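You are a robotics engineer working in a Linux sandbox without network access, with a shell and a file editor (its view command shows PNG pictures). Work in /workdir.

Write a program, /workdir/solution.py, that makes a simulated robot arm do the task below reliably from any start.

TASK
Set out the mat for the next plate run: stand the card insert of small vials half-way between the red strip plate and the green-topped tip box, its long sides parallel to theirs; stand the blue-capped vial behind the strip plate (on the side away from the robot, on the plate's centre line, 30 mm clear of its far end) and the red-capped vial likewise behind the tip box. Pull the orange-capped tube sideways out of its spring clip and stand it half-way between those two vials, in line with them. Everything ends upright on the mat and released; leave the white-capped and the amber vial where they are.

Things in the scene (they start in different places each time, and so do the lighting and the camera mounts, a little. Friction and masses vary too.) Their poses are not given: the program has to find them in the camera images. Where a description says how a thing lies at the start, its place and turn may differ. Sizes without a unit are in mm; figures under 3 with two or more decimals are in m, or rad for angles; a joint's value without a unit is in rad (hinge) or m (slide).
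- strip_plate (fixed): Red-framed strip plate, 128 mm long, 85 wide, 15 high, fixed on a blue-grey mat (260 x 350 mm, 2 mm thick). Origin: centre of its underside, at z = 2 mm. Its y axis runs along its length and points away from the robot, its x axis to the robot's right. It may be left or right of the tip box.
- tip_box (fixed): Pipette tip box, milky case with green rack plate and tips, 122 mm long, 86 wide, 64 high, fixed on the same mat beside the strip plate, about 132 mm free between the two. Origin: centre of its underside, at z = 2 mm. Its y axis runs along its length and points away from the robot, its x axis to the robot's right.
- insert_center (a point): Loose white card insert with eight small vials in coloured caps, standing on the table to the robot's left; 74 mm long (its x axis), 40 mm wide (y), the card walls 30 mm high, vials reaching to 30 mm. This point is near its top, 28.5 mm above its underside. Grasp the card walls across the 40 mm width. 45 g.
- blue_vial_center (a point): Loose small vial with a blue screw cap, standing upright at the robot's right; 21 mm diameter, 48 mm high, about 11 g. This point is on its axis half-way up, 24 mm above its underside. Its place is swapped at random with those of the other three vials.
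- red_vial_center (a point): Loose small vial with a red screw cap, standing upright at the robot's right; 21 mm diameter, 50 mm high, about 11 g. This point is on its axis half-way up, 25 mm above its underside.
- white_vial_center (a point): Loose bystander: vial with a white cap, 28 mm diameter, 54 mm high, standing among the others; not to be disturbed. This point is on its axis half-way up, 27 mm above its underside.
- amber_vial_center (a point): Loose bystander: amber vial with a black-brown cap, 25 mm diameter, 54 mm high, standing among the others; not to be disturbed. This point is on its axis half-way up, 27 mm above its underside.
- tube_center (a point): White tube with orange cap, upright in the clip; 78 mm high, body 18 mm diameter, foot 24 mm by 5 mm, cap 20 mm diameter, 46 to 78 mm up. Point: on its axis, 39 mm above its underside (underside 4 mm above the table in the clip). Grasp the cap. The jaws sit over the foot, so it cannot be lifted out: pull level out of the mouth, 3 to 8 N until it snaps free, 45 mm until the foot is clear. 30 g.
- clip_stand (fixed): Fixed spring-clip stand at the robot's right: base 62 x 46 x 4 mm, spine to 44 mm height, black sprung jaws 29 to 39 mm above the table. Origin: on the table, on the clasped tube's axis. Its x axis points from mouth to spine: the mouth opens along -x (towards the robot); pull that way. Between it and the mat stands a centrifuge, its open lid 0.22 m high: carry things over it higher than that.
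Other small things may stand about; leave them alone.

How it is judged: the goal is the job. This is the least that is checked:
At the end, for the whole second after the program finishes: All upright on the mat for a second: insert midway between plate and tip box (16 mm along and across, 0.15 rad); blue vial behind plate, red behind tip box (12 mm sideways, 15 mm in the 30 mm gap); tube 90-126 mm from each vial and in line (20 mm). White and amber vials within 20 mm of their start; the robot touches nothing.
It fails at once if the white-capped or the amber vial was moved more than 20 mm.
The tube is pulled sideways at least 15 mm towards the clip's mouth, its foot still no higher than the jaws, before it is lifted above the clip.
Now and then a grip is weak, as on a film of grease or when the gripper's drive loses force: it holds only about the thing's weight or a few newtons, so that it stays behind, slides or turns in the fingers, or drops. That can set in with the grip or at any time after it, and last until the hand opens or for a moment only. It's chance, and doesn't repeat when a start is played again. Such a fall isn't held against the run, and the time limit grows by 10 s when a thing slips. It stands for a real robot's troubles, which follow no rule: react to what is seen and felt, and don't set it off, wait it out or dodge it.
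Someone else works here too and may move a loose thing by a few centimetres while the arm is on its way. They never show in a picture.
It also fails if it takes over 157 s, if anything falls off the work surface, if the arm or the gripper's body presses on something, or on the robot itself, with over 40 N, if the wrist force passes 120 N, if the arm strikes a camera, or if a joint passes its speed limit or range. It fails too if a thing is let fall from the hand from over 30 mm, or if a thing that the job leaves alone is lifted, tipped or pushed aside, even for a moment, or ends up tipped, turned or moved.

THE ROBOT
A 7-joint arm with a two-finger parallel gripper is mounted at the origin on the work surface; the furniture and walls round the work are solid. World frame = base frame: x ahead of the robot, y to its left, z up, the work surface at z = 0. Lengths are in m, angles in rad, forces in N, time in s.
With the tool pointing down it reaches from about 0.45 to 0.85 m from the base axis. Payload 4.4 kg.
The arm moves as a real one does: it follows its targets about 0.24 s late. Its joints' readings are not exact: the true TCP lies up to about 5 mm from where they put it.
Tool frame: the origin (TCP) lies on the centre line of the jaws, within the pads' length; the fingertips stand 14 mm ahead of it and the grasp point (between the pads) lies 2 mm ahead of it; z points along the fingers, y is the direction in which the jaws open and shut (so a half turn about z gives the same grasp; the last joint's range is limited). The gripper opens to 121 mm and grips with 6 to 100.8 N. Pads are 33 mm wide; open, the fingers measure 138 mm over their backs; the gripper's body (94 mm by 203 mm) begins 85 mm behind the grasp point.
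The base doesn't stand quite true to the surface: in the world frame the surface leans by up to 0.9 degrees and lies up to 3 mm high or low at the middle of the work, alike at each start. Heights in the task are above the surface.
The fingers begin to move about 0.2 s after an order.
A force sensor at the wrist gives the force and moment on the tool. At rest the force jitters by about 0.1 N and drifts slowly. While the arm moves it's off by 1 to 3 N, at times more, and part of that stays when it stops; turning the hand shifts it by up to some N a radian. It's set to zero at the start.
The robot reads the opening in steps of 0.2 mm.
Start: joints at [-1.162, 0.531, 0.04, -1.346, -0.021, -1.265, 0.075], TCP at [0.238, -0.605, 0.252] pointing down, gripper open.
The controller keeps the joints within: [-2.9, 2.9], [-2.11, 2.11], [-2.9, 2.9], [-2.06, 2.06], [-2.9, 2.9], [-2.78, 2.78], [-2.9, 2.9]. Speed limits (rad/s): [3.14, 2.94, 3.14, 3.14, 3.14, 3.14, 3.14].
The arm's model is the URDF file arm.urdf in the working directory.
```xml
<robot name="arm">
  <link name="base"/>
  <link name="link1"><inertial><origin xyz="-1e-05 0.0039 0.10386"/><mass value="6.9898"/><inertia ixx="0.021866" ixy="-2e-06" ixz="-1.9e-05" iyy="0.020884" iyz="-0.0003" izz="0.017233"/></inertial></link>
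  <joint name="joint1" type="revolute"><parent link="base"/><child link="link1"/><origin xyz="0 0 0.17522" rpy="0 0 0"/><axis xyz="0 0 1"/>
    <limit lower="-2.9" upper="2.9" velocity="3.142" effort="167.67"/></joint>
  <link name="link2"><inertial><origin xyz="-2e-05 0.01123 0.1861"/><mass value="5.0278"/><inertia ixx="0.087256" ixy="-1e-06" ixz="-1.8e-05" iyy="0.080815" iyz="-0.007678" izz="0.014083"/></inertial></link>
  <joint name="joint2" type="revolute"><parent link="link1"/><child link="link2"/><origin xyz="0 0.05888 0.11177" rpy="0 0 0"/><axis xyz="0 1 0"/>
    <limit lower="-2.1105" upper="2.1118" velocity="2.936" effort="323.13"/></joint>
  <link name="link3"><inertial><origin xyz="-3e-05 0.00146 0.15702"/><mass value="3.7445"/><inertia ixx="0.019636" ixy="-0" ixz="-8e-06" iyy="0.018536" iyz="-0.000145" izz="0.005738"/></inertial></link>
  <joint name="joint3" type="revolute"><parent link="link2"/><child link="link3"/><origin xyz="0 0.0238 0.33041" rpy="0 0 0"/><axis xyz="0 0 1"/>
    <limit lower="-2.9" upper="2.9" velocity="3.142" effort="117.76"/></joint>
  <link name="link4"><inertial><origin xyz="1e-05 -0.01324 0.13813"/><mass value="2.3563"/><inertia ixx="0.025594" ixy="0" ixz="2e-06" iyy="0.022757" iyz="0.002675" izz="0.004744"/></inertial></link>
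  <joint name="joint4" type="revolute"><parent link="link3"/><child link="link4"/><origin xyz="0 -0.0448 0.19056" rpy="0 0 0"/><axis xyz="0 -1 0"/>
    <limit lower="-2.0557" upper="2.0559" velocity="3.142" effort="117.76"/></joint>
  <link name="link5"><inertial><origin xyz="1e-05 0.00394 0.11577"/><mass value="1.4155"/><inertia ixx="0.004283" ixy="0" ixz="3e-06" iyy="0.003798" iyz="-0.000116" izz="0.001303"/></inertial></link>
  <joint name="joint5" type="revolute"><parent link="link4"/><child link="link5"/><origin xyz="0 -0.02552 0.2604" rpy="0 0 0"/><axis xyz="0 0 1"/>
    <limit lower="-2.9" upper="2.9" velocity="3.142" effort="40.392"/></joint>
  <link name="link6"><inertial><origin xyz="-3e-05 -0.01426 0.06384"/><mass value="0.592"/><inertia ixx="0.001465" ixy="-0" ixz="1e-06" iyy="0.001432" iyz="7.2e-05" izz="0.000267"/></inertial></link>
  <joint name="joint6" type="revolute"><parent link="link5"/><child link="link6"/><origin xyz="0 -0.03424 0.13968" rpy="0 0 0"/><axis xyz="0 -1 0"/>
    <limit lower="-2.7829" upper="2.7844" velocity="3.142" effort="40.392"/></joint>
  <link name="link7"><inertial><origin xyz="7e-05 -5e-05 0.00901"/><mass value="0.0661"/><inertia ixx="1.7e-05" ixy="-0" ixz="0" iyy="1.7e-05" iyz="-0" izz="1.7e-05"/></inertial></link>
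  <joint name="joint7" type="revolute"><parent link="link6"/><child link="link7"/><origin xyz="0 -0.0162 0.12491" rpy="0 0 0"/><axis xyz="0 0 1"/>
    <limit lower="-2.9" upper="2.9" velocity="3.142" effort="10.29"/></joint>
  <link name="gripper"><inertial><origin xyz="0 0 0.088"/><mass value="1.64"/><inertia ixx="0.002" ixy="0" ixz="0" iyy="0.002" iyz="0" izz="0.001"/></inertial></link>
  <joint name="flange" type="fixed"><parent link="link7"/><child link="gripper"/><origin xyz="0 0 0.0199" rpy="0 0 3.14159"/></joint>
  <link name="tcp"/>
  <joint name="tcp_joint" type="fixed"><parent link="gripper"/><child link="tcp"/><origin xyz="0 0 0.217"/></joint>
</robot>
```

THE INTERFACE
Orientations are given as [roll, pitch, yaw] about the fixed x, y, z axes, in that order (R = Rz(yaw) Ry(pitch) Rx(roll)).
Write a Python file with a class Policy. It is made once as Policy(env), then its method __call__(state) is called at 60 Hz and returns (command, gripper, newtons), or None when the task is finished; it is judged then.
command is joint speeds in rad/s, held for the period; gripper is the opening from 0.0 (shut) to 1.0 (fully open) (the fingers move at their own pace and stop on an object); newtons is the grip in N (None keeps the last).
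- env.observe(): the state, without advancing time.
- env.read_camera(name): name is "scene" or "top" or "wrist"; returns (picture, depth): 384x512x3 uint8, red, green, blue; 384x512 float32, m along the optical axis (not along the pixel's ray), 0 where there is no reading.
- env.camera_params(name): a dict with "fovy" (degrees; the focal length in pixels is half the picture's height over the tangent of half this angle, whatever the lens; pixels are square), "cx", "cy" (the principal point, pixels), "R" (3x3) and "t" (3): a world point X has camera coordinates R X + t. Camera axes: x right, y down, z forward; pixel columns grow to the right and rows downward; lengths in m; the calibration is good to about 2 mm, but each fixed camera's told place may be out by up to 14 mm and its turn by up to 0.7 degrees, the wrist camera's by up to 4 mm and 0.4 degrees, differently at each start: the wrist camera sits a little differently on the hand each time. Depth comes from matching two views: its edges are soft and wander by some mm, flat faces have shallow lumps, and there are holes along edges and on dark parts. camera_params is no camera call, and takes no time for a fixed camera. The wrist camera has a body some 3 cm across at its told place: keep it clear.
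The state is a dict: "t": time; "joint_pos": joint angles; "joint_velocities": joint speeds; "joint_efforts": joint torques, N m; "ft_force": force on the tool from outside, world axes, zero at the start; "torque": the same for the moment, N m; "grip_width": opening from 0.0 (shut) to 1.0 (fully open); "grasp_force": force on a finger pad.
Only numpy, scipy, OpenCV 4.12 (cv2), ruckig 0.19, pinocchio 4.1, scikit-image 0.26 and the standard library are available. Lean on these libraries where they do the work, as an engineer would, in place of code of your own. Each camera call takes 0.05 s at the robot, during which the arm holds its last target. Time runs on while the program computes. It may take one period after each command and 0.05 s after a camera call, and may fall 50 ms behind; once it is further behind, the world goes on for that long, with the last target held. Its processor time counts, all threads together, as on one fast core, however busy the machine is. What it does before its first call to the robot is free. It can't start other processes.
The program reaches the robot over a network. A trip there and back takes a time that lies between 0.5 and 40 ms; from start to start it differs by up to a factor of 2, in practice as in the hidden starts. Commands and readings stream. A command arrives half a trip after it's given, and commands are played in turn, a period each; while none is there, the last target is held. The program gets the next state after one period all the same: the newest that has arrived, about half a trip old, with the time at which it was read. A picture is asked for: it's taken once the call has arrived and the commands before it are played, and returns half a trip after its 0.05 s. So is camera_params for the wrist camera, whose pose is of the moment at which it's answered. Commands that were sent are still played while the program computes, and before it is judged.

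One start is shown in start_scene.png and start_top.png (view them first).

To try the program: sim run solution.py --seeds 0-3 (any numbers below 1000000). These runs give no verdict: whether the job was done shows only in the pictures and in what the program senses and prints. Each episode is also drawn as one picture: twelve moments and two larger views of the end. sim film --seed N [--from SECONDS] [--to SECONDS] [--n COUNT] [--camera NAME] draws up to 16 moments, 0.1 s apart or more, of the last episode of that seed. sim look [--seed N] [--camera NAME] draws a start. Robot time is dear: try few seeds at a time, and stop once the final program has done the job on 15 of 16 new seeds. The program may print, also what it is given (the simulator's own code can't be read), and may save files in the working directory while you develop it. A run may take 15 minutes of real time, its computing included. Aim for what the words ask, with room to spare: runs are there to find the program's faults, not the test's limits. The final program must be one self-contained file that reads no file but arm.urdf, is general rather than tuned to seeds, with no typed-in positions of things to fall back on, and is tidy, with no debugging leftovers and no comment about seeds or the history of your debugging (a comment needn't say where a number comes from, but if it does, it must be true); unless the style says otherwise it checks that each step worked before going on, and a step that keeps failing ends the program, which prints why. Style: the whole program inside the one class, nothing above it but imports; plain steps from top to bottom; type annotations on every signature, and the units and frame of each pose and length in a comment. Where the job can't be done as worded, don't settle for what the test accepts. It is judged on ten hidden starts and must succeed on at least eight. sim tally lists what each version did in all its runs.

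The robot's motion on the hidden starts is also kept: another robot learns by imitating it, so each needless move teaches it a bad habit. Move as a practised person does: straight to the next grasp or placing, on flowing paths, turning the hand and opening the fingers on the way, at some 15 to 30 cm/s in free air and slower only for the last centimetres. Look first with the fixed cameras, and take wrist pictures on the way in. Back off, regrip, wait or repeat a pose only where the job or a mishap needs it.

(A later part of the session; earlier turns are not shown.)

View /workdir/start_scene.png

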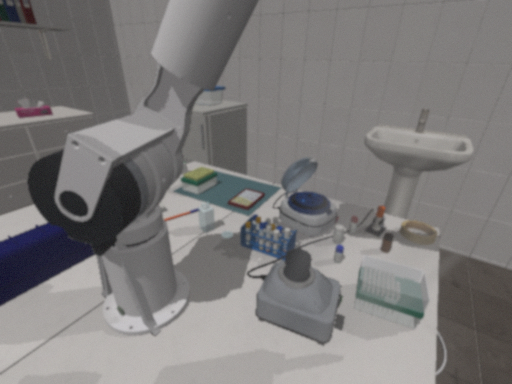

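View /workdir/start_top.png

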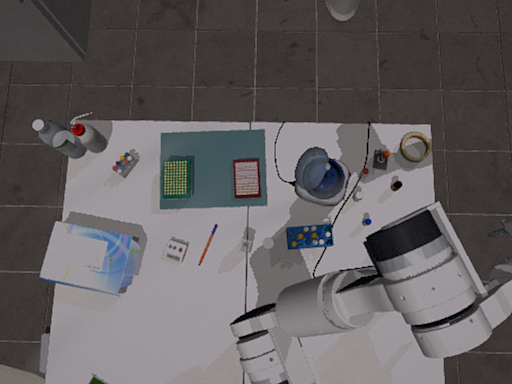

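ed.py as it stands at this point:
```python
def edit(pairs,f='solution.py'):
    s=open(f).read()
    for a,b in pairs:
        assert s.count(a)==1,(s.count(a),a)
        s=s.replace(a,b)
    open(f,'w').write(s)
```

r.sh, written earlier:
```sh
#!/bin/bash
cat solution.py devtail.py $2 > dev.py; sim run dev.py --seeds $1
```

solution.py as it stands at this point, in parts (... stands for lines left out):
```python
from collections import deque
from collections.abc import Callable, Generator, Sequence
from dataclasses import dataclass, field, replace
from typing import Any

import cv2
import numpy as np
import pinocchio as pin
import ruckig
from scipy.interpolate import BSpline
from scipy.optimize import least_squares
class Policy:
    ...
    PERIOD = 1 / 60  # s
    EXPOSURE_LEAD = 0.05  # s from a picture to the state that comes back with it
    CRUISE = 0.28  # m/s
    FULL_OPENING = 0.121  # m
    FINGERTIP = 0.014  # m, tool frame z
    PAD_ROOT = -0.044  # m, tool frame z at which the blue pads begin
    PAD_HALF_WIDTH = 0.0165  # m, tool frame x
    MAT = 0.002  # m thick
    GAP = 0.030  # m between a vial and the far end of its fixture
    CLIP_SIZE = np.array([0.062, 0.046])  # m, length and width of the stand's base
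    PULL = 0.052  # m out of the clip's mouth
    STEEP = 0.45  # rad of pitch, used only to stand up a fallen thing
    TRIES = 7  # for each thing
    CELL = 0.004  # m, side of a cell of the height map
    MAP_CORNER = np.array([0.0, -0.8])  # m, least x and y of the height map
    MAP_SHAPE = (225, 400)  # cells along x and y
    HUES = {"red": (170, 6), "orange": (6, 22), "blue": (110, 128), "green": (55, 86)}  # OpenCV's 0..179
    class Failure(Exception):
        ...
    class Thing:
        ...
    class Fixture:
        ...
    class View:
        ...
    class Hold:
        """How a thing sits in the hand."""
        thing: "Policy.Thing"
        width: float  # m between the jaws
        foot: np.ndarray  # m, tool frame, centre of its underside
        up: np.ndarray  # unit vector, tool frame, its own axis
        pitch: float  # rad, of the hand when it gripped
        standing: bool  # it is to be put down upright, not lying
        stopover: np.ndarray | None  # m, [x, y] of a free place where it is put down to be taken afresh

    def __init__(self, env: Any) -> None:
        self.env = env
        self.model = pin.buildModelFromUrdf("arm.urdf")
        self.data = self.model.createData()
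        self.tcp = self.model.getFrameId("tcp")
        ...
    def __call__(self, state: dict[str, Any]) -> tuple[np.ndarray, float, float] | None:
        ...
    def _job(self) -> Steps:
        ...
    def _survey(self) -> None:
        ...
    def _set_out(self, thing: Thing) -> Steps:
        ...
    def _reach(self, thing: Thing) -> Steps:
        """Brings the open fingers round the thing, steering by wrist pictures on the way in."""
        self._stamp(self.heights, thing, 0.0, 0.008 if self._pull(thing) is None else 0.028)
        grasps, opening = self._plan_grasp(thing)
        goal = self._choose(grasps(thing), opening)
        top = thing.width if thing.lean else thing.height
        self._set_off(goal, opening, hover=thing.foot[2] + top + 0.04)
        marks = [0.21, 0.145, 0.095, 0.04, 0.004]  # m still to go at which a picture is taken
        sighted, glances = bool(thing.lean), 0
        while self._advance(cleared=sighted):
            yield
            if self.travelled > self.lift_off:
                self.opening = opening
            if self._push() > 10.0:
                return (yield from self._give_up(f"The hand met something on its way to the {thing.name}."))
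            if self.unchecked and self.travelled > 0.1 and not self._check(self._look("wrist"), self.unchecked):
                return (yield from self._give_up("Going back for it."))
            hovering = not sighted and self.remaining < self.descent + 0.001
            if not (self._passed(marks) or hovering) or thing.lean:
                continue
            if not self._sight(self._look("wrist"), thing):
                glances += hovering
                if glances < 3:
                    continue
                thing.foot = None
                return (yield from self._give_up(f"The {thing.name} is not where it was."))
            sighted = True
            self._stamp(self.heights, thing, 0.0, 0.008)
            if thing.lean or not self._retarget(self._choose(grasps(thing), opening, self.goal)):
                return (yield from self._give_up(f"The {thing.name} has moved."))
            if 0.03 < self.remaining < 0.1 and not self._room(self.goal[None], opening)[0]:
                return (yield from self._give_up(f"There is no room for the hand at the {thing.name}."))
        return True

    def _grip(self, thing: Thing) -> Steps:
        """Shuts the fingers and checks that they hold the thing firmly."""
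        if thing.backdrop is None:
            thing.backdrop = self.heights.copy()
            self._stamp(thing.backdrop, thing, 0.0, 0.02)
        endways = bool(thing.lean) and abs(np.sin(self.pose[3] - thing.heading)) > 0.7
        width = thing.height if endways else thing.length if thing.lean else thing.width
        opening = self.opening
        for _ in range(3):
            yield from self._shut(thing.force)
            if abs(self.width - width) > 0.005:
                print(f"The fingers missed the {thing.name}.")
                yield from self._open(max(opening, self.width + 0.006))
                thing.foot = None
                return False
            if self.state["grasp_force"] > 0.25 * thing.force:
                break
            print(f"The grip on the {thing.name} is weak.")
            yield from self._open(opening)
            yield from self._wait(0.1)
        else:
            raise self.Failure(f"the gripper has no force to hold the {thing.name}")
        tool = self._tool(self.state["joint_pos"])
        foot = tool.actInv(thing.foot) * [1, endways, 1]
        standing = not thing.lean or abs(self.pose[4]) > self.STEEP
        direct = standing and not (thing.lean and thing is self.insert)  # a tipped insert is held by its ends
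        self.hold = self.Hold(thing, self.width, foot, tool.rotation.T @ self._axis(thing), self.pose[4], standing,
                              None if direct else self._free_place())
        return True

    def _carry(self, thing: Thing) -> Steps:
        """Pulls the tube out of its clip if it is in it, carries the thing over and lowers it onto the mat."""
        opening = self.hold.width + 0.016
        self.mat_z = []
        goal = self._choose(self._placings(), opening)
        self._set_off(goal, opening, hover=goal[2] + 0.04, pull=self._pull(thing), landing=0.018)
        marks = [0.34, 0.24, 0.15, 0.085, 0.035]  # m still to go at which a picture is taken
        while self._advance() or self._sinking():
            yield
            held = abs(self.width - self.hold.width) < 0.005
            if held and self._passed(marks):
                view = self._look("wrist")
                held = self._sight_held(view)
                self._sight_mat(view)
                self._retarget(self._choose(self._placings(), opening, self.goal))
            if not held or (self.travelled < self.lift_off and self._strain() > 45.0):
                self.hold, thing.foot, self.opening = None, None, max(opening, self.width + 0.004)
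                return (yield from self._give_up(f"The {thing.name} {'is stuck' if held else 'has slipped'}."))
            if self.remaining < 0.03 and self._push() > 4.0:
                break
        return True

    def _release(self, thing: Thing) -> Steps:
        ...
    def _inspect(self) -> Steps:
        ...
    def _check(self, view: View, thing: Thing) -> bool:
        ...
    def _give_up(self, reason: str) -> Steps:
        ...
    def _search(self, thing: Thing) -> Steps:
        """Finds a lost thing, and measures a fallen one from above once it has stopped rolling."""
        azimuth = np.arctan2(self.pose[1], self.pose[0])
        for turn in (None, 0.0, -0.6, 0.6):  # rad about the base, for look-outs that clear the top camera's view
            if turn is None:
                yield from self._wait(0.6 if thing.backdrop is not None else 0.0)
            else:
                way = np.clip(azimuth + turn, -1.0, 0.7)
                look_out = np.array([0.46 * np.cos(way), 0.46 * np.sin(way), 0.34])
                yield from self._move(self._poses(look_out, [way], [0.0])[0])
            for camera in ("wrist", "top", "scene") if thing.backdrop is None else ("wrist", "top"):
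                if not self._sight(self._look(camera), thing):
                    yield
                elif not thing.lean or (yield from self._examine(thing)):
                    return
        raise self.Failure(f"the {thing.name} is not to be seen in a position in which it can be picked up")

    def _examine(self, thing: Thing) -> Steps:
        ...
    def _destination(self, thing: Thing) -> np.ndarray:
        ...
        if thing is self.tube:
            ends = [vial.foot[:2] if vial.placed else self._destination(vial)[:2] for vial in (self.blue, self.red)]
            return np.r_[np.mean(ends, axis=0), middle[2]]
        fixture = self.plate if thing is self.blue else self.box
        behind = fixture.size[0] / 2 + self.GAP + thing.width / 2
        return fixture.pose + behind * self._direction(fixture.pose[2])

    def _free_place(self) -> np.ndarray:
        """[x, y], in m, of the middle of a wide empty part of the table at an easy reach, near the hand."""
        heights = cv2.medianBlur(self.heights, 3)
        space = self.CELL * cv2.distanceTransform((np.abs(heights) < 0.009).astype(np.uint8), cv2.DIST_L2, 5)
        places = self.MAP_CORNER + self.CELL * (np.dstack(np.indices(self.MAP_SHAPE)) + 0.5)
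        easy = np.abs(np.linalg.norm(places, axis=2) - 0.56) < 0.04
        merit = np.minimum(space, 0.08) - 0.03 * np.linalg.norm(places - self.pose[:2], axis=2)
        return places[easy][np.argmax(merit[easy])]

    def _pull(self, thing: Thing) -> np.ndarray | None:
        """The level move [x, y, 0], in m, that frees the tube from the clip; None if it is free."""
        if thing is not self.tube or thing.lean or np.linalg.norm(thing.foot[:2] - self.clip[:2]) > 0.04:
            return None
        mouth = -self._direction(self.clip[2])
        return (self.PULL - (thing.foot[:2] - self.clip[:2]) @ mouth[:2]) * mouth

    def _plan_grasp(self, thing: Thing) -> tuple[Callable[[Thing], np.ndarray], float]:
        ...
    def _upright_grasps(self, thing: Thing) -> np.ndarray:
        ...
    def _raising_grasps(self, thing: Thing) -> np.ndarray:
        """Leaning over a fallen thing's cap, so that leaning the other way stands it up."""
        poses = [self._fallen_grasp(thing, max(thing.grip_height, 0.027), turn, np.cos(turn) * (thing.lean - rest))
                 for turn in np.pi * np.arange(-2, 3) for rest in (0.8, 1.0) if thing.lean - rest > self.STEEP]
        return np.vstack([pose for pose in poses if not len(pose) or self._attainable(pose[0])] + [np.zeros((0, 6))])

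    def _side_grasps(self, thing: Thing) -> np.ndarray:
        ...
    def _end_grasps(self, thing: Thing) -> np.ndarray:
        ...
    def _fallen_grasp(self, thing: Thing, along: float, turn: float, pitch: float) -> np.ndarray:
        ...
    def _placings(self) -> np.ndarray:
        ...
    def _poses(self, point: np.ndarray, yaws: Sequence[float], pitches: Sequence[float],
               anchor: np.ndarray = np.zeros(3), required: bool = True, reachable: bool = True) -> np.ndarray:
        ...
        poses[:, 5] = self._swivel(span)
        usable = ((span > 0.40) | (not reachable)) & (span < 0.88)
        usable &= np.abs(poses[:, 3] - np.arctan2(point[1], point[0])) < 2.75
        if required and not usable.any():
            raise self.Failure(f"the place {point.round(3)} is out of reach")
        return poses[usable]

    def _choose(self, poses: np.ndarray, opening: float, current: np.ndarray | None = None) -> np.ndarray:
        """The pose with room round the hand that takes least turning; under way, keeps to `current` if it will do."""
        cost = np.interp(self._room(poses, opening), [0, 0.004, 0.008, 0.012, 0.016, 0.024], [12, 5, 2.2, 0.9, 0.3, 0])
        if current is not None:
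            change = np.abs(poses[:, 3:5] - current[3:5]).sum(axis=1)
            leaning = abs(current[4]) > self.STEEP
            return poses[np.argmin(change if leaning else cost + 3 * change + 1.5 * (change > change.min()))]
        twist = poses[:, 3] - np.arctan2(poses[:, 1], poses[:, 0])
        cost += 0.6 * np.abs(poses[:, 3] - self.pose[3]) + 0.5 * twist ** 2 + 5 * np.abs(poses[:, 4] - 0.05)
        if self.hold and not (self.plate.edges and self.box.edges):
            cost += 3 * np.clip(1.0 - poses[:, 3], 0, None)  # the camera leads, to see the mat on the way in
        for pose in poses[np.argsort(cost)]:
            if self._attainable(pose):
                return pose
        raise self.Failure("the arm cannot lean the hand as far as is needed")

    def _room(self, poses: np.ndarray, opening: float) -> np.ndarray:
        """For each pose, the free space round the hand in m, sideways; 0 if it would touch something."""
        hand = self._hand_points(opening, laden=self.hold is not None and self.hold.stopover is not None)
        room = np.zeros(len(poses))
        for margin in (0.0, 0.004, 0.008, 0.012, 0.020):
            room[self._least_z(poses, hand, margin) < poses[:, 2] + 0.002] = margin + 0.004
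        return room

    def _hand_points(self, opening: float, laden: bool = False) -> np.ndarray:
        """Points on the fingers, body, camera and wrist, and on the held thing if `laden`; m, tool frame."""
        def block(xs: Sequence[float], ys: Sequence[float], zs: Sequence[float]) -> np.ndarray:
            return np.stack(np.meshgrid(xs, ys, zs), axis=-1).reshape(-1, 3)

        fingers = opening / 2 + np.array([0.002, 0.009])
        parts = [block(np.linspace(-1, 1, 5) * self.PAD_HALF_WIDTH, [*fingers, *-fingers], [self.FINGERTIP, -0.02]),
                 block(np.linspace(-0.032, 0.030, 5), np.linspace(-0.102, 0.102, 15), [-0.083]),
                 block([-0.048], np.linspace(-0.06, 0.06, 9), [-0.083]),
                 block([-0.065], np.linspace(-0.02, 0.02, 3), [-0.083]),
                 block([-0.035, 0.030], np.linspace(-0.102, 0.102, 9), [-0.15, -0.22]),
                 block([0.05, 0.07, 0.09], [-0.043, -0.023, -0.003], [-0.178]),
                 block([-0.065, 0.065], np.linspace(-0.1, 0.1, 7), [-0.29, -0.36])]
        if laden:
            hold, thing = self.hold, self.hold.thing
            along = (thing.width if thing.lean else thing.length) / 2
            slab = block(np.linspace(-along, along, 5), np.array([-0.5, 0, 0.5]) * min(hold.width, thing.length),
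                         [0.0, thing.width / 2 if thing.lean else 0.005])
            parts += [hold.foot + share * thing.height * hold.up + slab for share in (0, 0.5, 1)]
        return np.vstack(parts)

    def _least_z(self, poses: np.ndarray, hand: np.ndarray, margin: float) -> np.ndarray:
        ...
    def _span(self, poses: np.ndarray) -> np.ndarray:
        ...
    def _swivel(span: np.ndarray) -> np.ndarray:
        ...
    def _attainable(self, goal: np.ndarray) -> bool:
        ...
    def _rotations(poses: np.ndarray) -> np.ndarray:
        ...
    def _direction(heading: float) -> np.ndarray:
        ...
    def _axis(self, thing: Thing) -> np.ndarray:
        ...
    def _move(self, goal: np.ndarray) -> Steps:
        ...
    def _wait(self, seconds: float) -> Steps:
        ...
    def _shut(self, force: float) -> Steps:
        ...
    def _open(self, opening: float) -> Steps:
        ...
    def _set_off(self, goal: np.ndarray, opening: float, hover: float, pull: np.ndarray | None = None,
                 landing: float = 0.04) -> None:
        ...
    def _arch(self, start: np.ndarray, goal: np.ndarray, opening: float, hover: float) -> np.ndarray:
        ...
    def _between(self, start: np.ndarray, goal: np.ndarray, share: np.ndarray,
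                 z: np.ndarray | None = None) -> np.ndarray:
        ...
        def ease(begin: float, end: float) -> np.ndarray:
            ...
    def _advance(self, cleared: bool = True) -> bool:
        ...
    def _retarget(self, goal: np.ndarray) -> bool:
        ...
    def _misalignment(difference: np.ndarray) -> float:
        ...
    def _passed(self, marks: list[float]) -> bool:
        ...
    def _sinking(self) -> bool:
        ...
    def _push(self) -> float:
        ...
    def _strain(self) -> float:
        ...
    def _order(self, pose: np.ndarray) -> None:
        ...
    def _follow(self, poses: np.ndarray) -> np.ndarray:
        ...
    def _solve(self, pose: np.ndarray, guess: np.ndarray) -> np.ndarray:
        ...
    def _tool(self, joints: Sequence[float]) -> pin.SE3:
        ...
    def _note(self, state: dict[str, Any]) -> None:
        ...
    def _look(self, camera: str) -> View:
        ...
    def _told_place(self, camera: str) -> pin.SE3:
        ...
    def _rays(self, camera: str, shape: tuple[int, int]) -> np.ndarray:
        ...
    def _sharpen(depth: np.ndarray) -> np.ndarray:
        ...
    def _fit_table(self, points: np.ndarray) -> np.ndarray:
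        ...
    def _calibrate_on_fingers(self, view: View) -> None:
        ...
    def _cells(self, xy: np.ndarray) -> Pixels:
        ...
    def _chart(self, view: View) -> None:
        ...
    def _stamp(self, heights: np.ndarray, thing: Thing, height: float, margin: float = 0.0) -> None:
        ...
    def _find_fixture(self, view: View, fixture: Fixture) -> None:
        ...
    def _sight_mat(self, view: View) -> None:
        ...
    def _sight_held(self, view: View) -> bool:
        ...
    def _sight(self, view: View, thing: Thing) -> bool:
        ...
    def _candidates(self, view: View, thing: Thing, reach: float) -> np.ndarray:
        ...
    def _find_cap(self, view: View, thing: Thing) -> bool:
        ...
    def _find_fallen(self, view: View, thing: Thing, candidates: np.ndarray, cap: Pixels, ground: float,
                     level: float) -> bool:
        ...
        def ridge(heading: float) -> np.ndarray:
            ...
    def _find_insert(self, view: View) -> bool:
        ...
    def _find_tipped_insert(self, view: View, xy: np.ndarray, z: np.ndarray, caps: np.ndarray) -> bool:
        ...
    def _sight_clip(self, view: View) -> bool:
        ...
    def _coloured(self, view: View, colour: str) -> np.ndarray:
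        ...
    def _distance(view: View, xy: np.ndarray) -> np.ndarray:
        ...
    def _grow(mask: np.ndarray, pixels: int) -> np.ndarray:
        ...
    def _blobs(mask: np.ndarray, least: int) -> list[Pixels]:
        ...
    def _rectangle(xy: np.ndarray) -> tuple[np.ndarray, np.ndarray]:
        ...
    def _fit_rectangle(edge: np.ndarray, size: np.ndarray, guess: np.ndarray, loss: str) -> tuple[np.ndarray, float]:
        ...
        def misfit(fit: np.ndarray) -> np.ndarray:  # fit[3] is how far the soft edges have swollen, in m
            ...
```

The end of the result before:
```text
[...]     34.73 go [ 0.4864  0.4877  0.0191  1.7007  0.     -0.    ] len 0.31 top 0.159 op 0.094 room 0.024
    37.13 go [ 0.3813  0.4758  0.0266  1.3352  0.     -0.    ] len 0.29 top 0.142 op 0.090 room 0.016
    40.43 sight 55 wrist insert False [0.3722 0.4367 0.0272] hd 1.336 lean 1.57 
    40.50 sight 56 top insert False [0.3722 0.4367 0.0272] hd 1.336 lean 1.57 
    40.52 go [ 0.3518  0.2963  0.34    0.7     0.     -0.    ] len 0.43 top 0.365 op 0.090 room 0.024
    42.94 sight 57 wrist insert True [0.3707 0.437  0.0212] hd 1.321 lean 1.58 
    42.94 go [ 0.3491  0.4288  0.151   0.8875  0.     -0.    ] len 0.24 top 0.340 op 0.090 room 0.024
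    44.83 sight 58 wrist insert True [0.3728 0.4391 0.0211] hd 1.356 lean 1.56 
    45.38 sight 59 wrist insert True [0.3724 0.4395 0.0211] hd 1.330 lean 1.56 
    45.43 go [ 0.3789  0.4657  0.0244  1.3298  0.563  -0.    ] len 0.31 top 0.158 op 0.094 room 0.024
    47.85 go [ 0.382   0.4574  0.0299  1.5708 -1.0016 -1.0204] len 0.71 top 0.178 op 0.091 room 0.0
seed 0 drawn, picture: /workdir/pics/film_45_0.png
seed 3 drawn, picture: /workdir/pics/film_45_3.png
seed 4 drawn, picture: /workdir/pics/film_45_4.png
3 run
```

```bash
cd /workdir; python3 - <<'E'
from ed import edit
s=open('solution.py').read()
def cut(a,b,new):
    global s
    assert s.count(a)==1 and s.count(b)==1,(a,b,s.count(a),s.count(b))
    s=s[:s.index(a)]+new+s[s.index(b):]
cut("    def _free_place","    def _pull(self",'''    def _stopovers(self) -> Iterator[np.ndarray | None]:
        """Where the held thing may go, best first: None for its own place, then [x, y] (m) of empty places."""
        if self.hold.standing and not (self.hold.thing is self.insert and self.insert.lean):
            yield None  # not so for a tipped insert, which is held by its ends
        empty = np.abs(cv2.medianBlur(self.heights, 3)) < 0.009
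        space = self.CELL * cv2.distanceTransform(empty.astype(np.uint8), cv2.DIST_L2, 5)
        places = self.MAP_CORNER + self.CELL * (np.dstack(np.indices(self.MAP_SHAPE)) + 0.5)
        merit = np.minimum(space, 0.08) - 0.03 * np.linalg.norm(places - self.pose[:2], axis=2)
        usable = (np.abs(np.linalg.norm(places, axis=2) - 0.56) < 0.04) & (space > 0.045)
        while usable.any():
            place = places[usable][np.argmax(merit[usable])]
            yield place
            usable &= np.linalg.norm(places - place, axis=2) > 0.06

''')
cut("    def _choose(","    def _room(",'''    def _choose(self, poses: np.ndarray, opening: float) -> np.ndarray | None:
        """The pose with room round the hand that takes least turning; None if a steep pose is needed and none fits."""
        room = self._room(poses, opening)
        twist = poses[:, 3] - np.arctan2(poses[:, 1], poses[:, 0])
        cost = self._crowding(room) + 0.6 * np.abs(poses[:, 3] - self.pose[3]) + 0.5 * twist ** 2
        cost += 5 * np.clip(np.abs(poses[:, 4] - 0.05), 0, self.STEEP)
        if self.hold and not (self.plate.edges and self.box.edges):
            cost += 3 * np.clip(1.0 - poses[:, 3], 0, None)  # the camera leads, to see the mat on the way in
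        for index in np.argsort(cost):
            if (room[index] or abs(poses[index, 4]) < self.STEEP) and self._attainable(poses[index]):
                return poses[index]
        return None

    def _revise(self, poses: np.ndarray, opening: float) -> np.ndarray:
        """The pose most like the route's present end, unless another has much more room."""
        change = np.abs(poses[:, 3:5] - self.goal[3:5]).sum(axis=1)
        if abs(self.goal[4]) > self.STEEP or self.hold and self.hold.stopover is not None:
            return poses[np.argmin(change)]
        return poses[np.argmin(self._crowding(self._room(poses, opening)) + 3 * change + 1.5 * (change > change.min()))]

    @staticmethod
    def _crowding(room: np.ndarray) -> np.ndarray:
        """The cost of having only so much room (m)."""
        return np.interp(room, [0, 0.004, 0.008, 0.012, 0.016, 0.024], [12, 5, 2.2, 0.9, 0.3, 0])

''')
open('solution.py','w').write(s)
edit([
("Callable, Generator, Sequence","Callable, Generator, Iterator, Sequence"),
("self._choose(grasps(thing), opening, self.goal)","self._revise(grasps(thing), opening)"),
("self._choose(self._placings(), opening, self.goal)","self._revise(self._placings(), opening)"),
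("""        goal = self._choose(grasps(thing), opening)
""","""        goal = self._choose(grasps(thing), opening)
        if goal is None:
            raise self.Failure(f"the arm cannot get the hand to the {thing.name}")
"""),
("""        goal = self._choose(self._placings(), opening)
""","""        for self.hold.stopover in self._stopovers():
            goal = self._choose(self._placings(), opening)
            if goal is not None:
                break
        else:
            raise self.Failure(f"there is no room to put the {thing.name} down")
"""),
("""        direct = standing and not (thing.lean and thing is self.insert)  # a tipped insert is held by its ends
        self.hold = self.Hold(thing, self.width, foot, tool.rotation.T @ self._axis(thing), self.pose[4], standing,
                              None if direct else self._free_place())""","""        self.hold = self.Hold(thing, self.width, foot, tool.rotation.T @ self._axis(thing), self.pose[4], standing)"""),
("stopover: np.ndarray | None  # m, [x, y] of a free place where it is put down to be taken afresh","stopover: np.ndarray | None = None  # m, [x, y] of an empty place where it is put down to be taken afresh"),
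("""        azimuth = np.arctan2(self.pose[1], self.pose[0])
        for turn in (None""","""        if thing.foot is not None and (yield from self._examine(thing)):
            return
        azimuth = np.arctan2(self.pose[1], self.pose[0])
        for turn in (None"""),
("for rest in (0.8, 1.0) if","for rest in (0.78, 1.0) if"),
])
E
cat > tip.py <<'E'
def _drop(s): return s.hold.thing.name=='insert' and s.travelled>0.13
Policy.DROP=staticmethod(_drop); GO=0
E
./r.sh 4,1 drop2.py
```

```text
seed 4: ran (46.18 s, 0.13 s of it while the program computed)
  peaks (forces smoothed over 0.04 s; joint_speed as a share of its limit): {'wrist_N': 10.77, 'joint_speed': 0.44}
  printed:
    31.05 FORCED DROP insert [ 0.5245  0.4164  0.1523  0.4411  0.     -0.0055]
    31.46 held False [-0.0007  0.      0.023 ] [-0.0007  0.      0.023 ]
    31.46 give up at [ 0.4914  0.3408  0.1863  0.1122  0.     -0.0577] 0.236
    The insert has slipped.
    32.39 sight 45 wrist insert True [0.492  0.4436 0.0225] hd 1.698 lean 1.57 
    32.39 go [ 0.4561  0.4397  0.1524  0.7671  0.     -0.    ] len 0.20 top 0.197 op 0.057 room 0.024
    34.12 sight 46 wrist insert True [0.4918 0.4465 0.0226] hd 1.700 lean 1.57 
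    34.68 sight 47 wrist insert True [0.4917 0.4468 0.0225] hd 1.701 lean 1.57 
    34.73 go [ 0.4864  0.4877  0.0191  1.7007  0.     -0.    ] len 0.31 top 0.159 op 0.094 room 0.024
    37.18 go [ 0.3813  0.4758  0.0266  1.3352  0.     -0.    ] len 0.29 top 0.142 op 0.090 room 0.016
    39.88 go [ 0.3499  0.4278  0.1565  0.8853  0.     -0.    ] len 0.22 top 0.171 op 0.090 room 0.024
    41.72 sight 55 wrist insert True [0.373  0.4377 0.0211] hd 1.374 lean 1.56 
    42.27 sight 56 wrist insert True [0.3726 0.4375 0.021 ] hd 1.347 lean 1.56 
    42.33 go [ 0.3786  0.4639  0.0244  1.3467  0.5596 -0.    ] len 0.31 top 0.160 op 0.094 room 0.024
    Stopped: there is no room to put the insert down.
    44.74 END insert False [-68.8886 208.7191] 1.487 3
    44.74 END blue vial True [ 0.0544 -0.5749]  1
    44.74 END red vial True [-1.3584  1.7199]  1
    44.74 END tube True [ 0.6339 -1.1416]  1
    saved 785
    grip events [(31.27, 0.0, 41.5), (31.28, 0.0, 42.2), (31.3, 0.0, 42.7)] maxF (12.4, 21.9)
seed 1: ran (39.96 s, 0.08 s of it while the program computed)
  peaks (forces smoothed over 0.04 s; joint_speed as a share of its limit): {'wrist_N': 8.77, 'joint_speed': 0.42}
  printed:
    1.73 sight 2 wrist red vial True [ 0.3924 -0.4052 -0.0029] hd 0.000 lean 0.00 
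    8.82 sight 12 top tube True [ 0.5551 -0.3494  0.0032] hd 0.000 lean 0.00 [ 0.5551 -0.3494  0.    ]
    28.15 sight 37 top insert True [0.5075 0.3885 0.0029] hd -0.066 lean 0.00 
    32.29 FORCED DROP insert [ 0.5051  0.3543  0.1452  0.0688  0.     -0.0304]
    32.61 held True [-0.0008  0.      0.0233] [-0.0008  0.      0.0424]
    32.76 give up at [ 0.4761  0.2529  0.1744  0.1156  0.     -0.2088] 0.197
    The insert has slipped.
    33.79 sight 46 wrist insert True [0.4984 0.3889 0.0227] hd 0.401 lean 1.57 
    33.79 go [ 0.488   0.3724  0.1528  0.6518  0.     -0.    ] len 0.19 top 0.203 op 0.057 room 0.024
    35.52 sight 47 wrist insert True [0.4996 0.3886 0.023 ] hd 0.428 lean 1.57 
    36.07 sight 48 wrist insert True [0.4993 0.3887 0.0231] hd 0.400 lean 1.58 
    36.12 go [ 0.5241  0.3992  0.0262  0.4003  0.5766 -0.    ] len 0.31 top 0.153 op 0.094 room 0.024
    Stopped: there is no room to put the insert down.
    38.52 END insert False [ 48.8181 223.0912] 0.273 2
    38.52 END blue vial True [0.8124 0.1648]  1
    38.52 END red vial True [-1.0457  0.9445]  1
    38.52 END tube True [ 0.1624 -0.2384]  1
    saved 169
    grip events [(14.72, 15.0, 20.0), (14.73, 10.8, 20.2), (31.57, 22.5, 40.8)] maxF (10.0, 23.2)
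seed 1 drawn, picture: /workdir/pics/film_47_1.png
seed 4 drawn, picture: /workdir/pics/film_47_4.png
2 run
```

```bash
cd /workdir; python3 - <<'E'
s=open('solution.py').read()
a=s.index("            hold, thing = self.hold, self.hold.thing\n"); b=s.index("        return np.vstack(parts)")
s=s[:a]+'''            hold, thing = self.hold, self.hold.thing
            level = np.array([0, 1, 0] if abs(hold.up[1]) < 0.7 else [1, 0, 0])  # a level axis across the thing
            size = [thing.width, thing.length] if thing.lean else [thing.length, thing.width]
            body = block(np.linspace(-0.5, 0.5, 5), np.linspace(-0.5, 0.5, 5), [0, 0.5, 1]) * [*size, thing.height]
            parts.append(hold.foot + body @ [np.cross(level, hold.up), level, hold.up])
'''+s[b:]
open('solution.py','w').write(s)
E
./r.sh 4,1 drop2.py
```

```text
seed 4: ran (68.87 s, 0.2 s of it while the program computed)
  peaks (forces smoothed over 0.04 s; joint_speed as a share of its limit): {'wrist_N': 11.26, 'joint_speed': 0.52}
  printed:
    12.73 give up at [ 0.3531 -0.2345  0.1144  0.2617  0.     -0.8048] 0.768
    The red vial has slipped.
    13.68 sight 19 wrist red vial True [ 0.3503 -0.239  -0.0031] hd 0.000 lean 0.00 
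    34.42 FORCED DROP insert [ 0.5245  0.4166  0.1523  0.4289  0.     -0.0055]
    34.82 held False [-0.0008  0.      0.0232] [-0.0008  0.      0.0232]
    34.82 give up at [ 0.4914  0.341   0.1864  0.1084  0.     -0.0572] 0.236
    The insert has slipped.
    35.76 sight 51 wrist insert True [0.5131 0.4243 0.0225] hd 1.772 lean 1.57 
    35.76 go [ 0.474   0.4213  0.1526  0.7267  0.     -0.    ] len 0.18 top 0.192 op 0.057 room 0.024
    37.44 sight 52 wrist insert True [0.5123 0.4257 0.0228] hd 1.742 lean 1.58 
    37.99 sight 53 wrist insert True [0.5125 0.4262 0.0227] hd 1.734 lean 1.57 
    38.05 go [ 0.5058  0.4669  0.0193  1.7341  0.     -0.    ] len 0.32 top 0.153 op 0.094 room 0.024
    40.48 go [ 0.3787  0.4811  0.0267  0.9041  0.     -0.    ] len 0.33 top 0.107 op 0.090 room 0.024
    43.33 go [ 0.3425  0.4353  0.1563  0.9041  0.     -0.    ] len 0.19 top 0.171 op 0.090 room 0.024
    45.05 sight 61 wrist insert True [0.3564 0.4483 0.021 ] hd 0.973 lean 1.56 
    45.60 sight 62 wrist insert True [0.3562 0.4486 0.021 ] hd 0.959 lean 1.56 
    45.66 go [ 0.3717  0.4707  0.0244  0.9592  0.5603 -0.    ] len 0.28 top 0.156 op 0.094 room 0.012
    47.94 go [ 0.0335  0.534   0.03    0.     -1.002  -0.    ] len 0.86 top 0.208 op 0.091 room 0.024
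    52.68 go [ 0.0378  0.5347  0.0228  1.5708  0.     -0.    ] len 0.71 top 0.141 op 0.060 room 0.024
    54.86 sight 70 wrist insert True [0.043  0.5378 0.0939] hd -0.712 lean 0.00 
    56.92 sight 73 wrist insert False [0.044  0.544  0.1122] hd -0.092 lean 0.00 
    57.33 give up at [0.044  0.544  0.1381 3.0497 0.     0.    ] 0.004
    The insert has moved.
    57.57 go [ 0.0368  0.5491  0.1446  1.5051  0.     -0.    ] len 0.41 top 0.238 op 0.060 room 0.024
    58.96 sight 76 wrist insert False [0.0338 0.5475 0.1422] hd 0.755 lean 0.00 
    59.21 sight 77 wrist insert False [0.0338 0.5475 0.1422] hd 0.755 lean 0.00 
    59.99 sight 78 wrist insert False [0.0338 0.5475 0.1422] hd 0.755 lean 0.00 
    60.42 give up at [0.0338 0.5475 0.168  0.7548 0.     0.    ] 0.004
    The insert has moved.
    60.65 go [ 0.0364  0.5564  0.1636  2.3549  0.     -0.    ] len 0.60 top 0.337 op 0.052 room 0.004
    62.42 sight 80 wrist insert False [0.0364 0.5564 0.1416] hd -0.787 lean 0.00 
    62.70 sight 81 wrist insert False [0.0364 0.5564 0.1416] hd -0.787 lean 0.00 
    62.99 sight 82 wrist insert False [0.0364 0.5564 0.1416] hd -0.787 lean 0.00 
    63.06 sight 83 wrist insert False [0.0364 0.5564 0.1416] hd -0.787 lean 0.00 
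    63.12 sight 84 wrist insert False [0.0364 0.5564 0.1416] hd -0.787 lean 0.00 
    63.12 give up at [0.0364 0.5564 0.2668 2.3549 0.     0.    ] 0.103
    The insert is not where it was.
    63.82 sight 85 wrist insert False None hd -0.787 lean 0.00 
    63.88 sight 86 top insert False None hd -0.787 lean 0.00 
    63.90 go [ 0.3518  0.2963  0.34    0.7     0.     -0.    ] len 0.44 top 0.375 op 0.052 room 0.024
    66.38 sight 87 wrist insert False None hd -0.787 lean 0.00 
    66.45 sight 88 top insert False None hd -0.787 lean 0.00 
    66.47 go [ 0.3518  0.2963  0.34    0.7     0.     -0.    ] len 0.00 top 0.340 op 0.052 room 0.024
    66.81 sight 89 wrist insert False None hd -0.787 lean 0.00 
    66.88 sight 90 top insert False None hd -0.787 lean 0.00 
    66.89 go [ 0.3518  0.2963  0.34    0.7     0.     -0.    ] len 0.00 top 0.340 op 0.052 room 0.024
    67.22 sight 91 wrist insert False None hd -0.787 lean 0.00 
    67.30 sight 92 top insert False None hd -0.787 lean 0.00 
    Stopped: the insert is not to be seen in a position in which it can be picked up.
    67.32 END blue vial True [ 0.2038 -0.8154]  1
    67.32 END red vial True [-3.6501  3.3201]  2
    67.32 END tube True [ 2.279  -1.3154]  1
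    saved 785
    grip events [(12.22, 14.9, 20.2), (12.23, 8.3, 20.3), (12.25, 4.6, 20.5)] maxF (12.7, 25.4)
seed 1: ran (49.44 s, 0.11 s of it while the program computed)
  peaks (forces smoothed over 0.04 s; joint_speed as a share of its limit): {'wrist_N': 18.07, 'joint_speed': 0.43}
  printed:
    1.73 sight 2 wrist red vial True [ 0.3924 -0.4052 -0.0029] hd 0.000 lean 0.00 
    8.78 sight 12 top tube True [ 0.5546 -0.3477  0.0033] hd 0.000 lean 0.00 [ 0.5546 -0.3477  0.    ]
    14.43 give up at [ 0.3252 -0.2971  0.1128 -0.2617  0.     -0.6537] 0.691
    The blue vial has slipped.
    15.38 sight 19 wrist blue vial True [ 0.3201 -0.3011 -0.003 ] hd 0.000 lean 0.00 
    21.37 sight 30 top insert True [0.5116 0.3895 0.0027] hd -0.058 lean 0.00 
    The blue vial does not stand in its place.
    22.30 give up at [ 0.5696  0.0655  0.1326 -0.143   0.      0.    ] 0.615
    Going back for it.
    24.67 held True [-0.0009  0.      0.0291] [-0.0009  0.      0.031 ]
    40.33 FORCED DROP insert [ 0.5031  0.3524  0.1472  0.0905 -0.2002 -0.1171]
    40.76 give up at [ 0.4826  0.2783  0.1673  0.1126 -0.2011 -0.6188] 0.232
    The insert has slipped.
    41.70 sight 60 wrist insert False None hd 0.085 lean 0.00 
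    41.77 sight 61 top insert False None hd 0.085 lean 0.00 
    41.78 go [ 0.4066  0.2152  0.34    0.4868  0.     -0.    ] len 0.22 top 0.347 op 0.057 room 0.024
    43.47 sight 62 wrist insert False None hd 0.085 lean 0.00 
    43.54 sight 63 top insert False None hd 0.085 lean 0.00 
    43.56 go [ 0.4571 -0.052   0.34   -0.1132  0.     -0.    ] len 0.30 top 0.387 op 0.057 room 0.024
    45.52 sight 64 wrist insert False None hd 0.085 lean 0.00 
    45.59 sight 65 top insert False None hd 0.085 lean 0.00 
    45.61 go [ 0.3518  0.2963  0.34    0.7     0.     -0.    ] len 0.39 top 0.387 op 0.057 room 0.024
    47.90 sight 66 wrist insert False None hd 0.085 lean 0.00 
    47.97 sight 67 top insert False None hd 0.085 lean 0.00 
    Stopped: the insert is not to be seen in a position in which it can be picked up.
    47.98 END blue vial True [0.1269 0.3863]  3
    47.98 END red vial True [-0.6386  0.7535]  1
    47.98 END tube True [-0.239   0.4434]  2
    saved 169
    grip events [(13.92, 14.9, 20.0), (13.93, 8.3, 20.2), (13.95, 4.6, 20.3)] maxF (23.8, 19.3)
seed 1 drawn, picture: /workdir/pics/film_49_1.png
seed 4 drawn, picture: /workdir/pics/film_49_4.png
2 run
```

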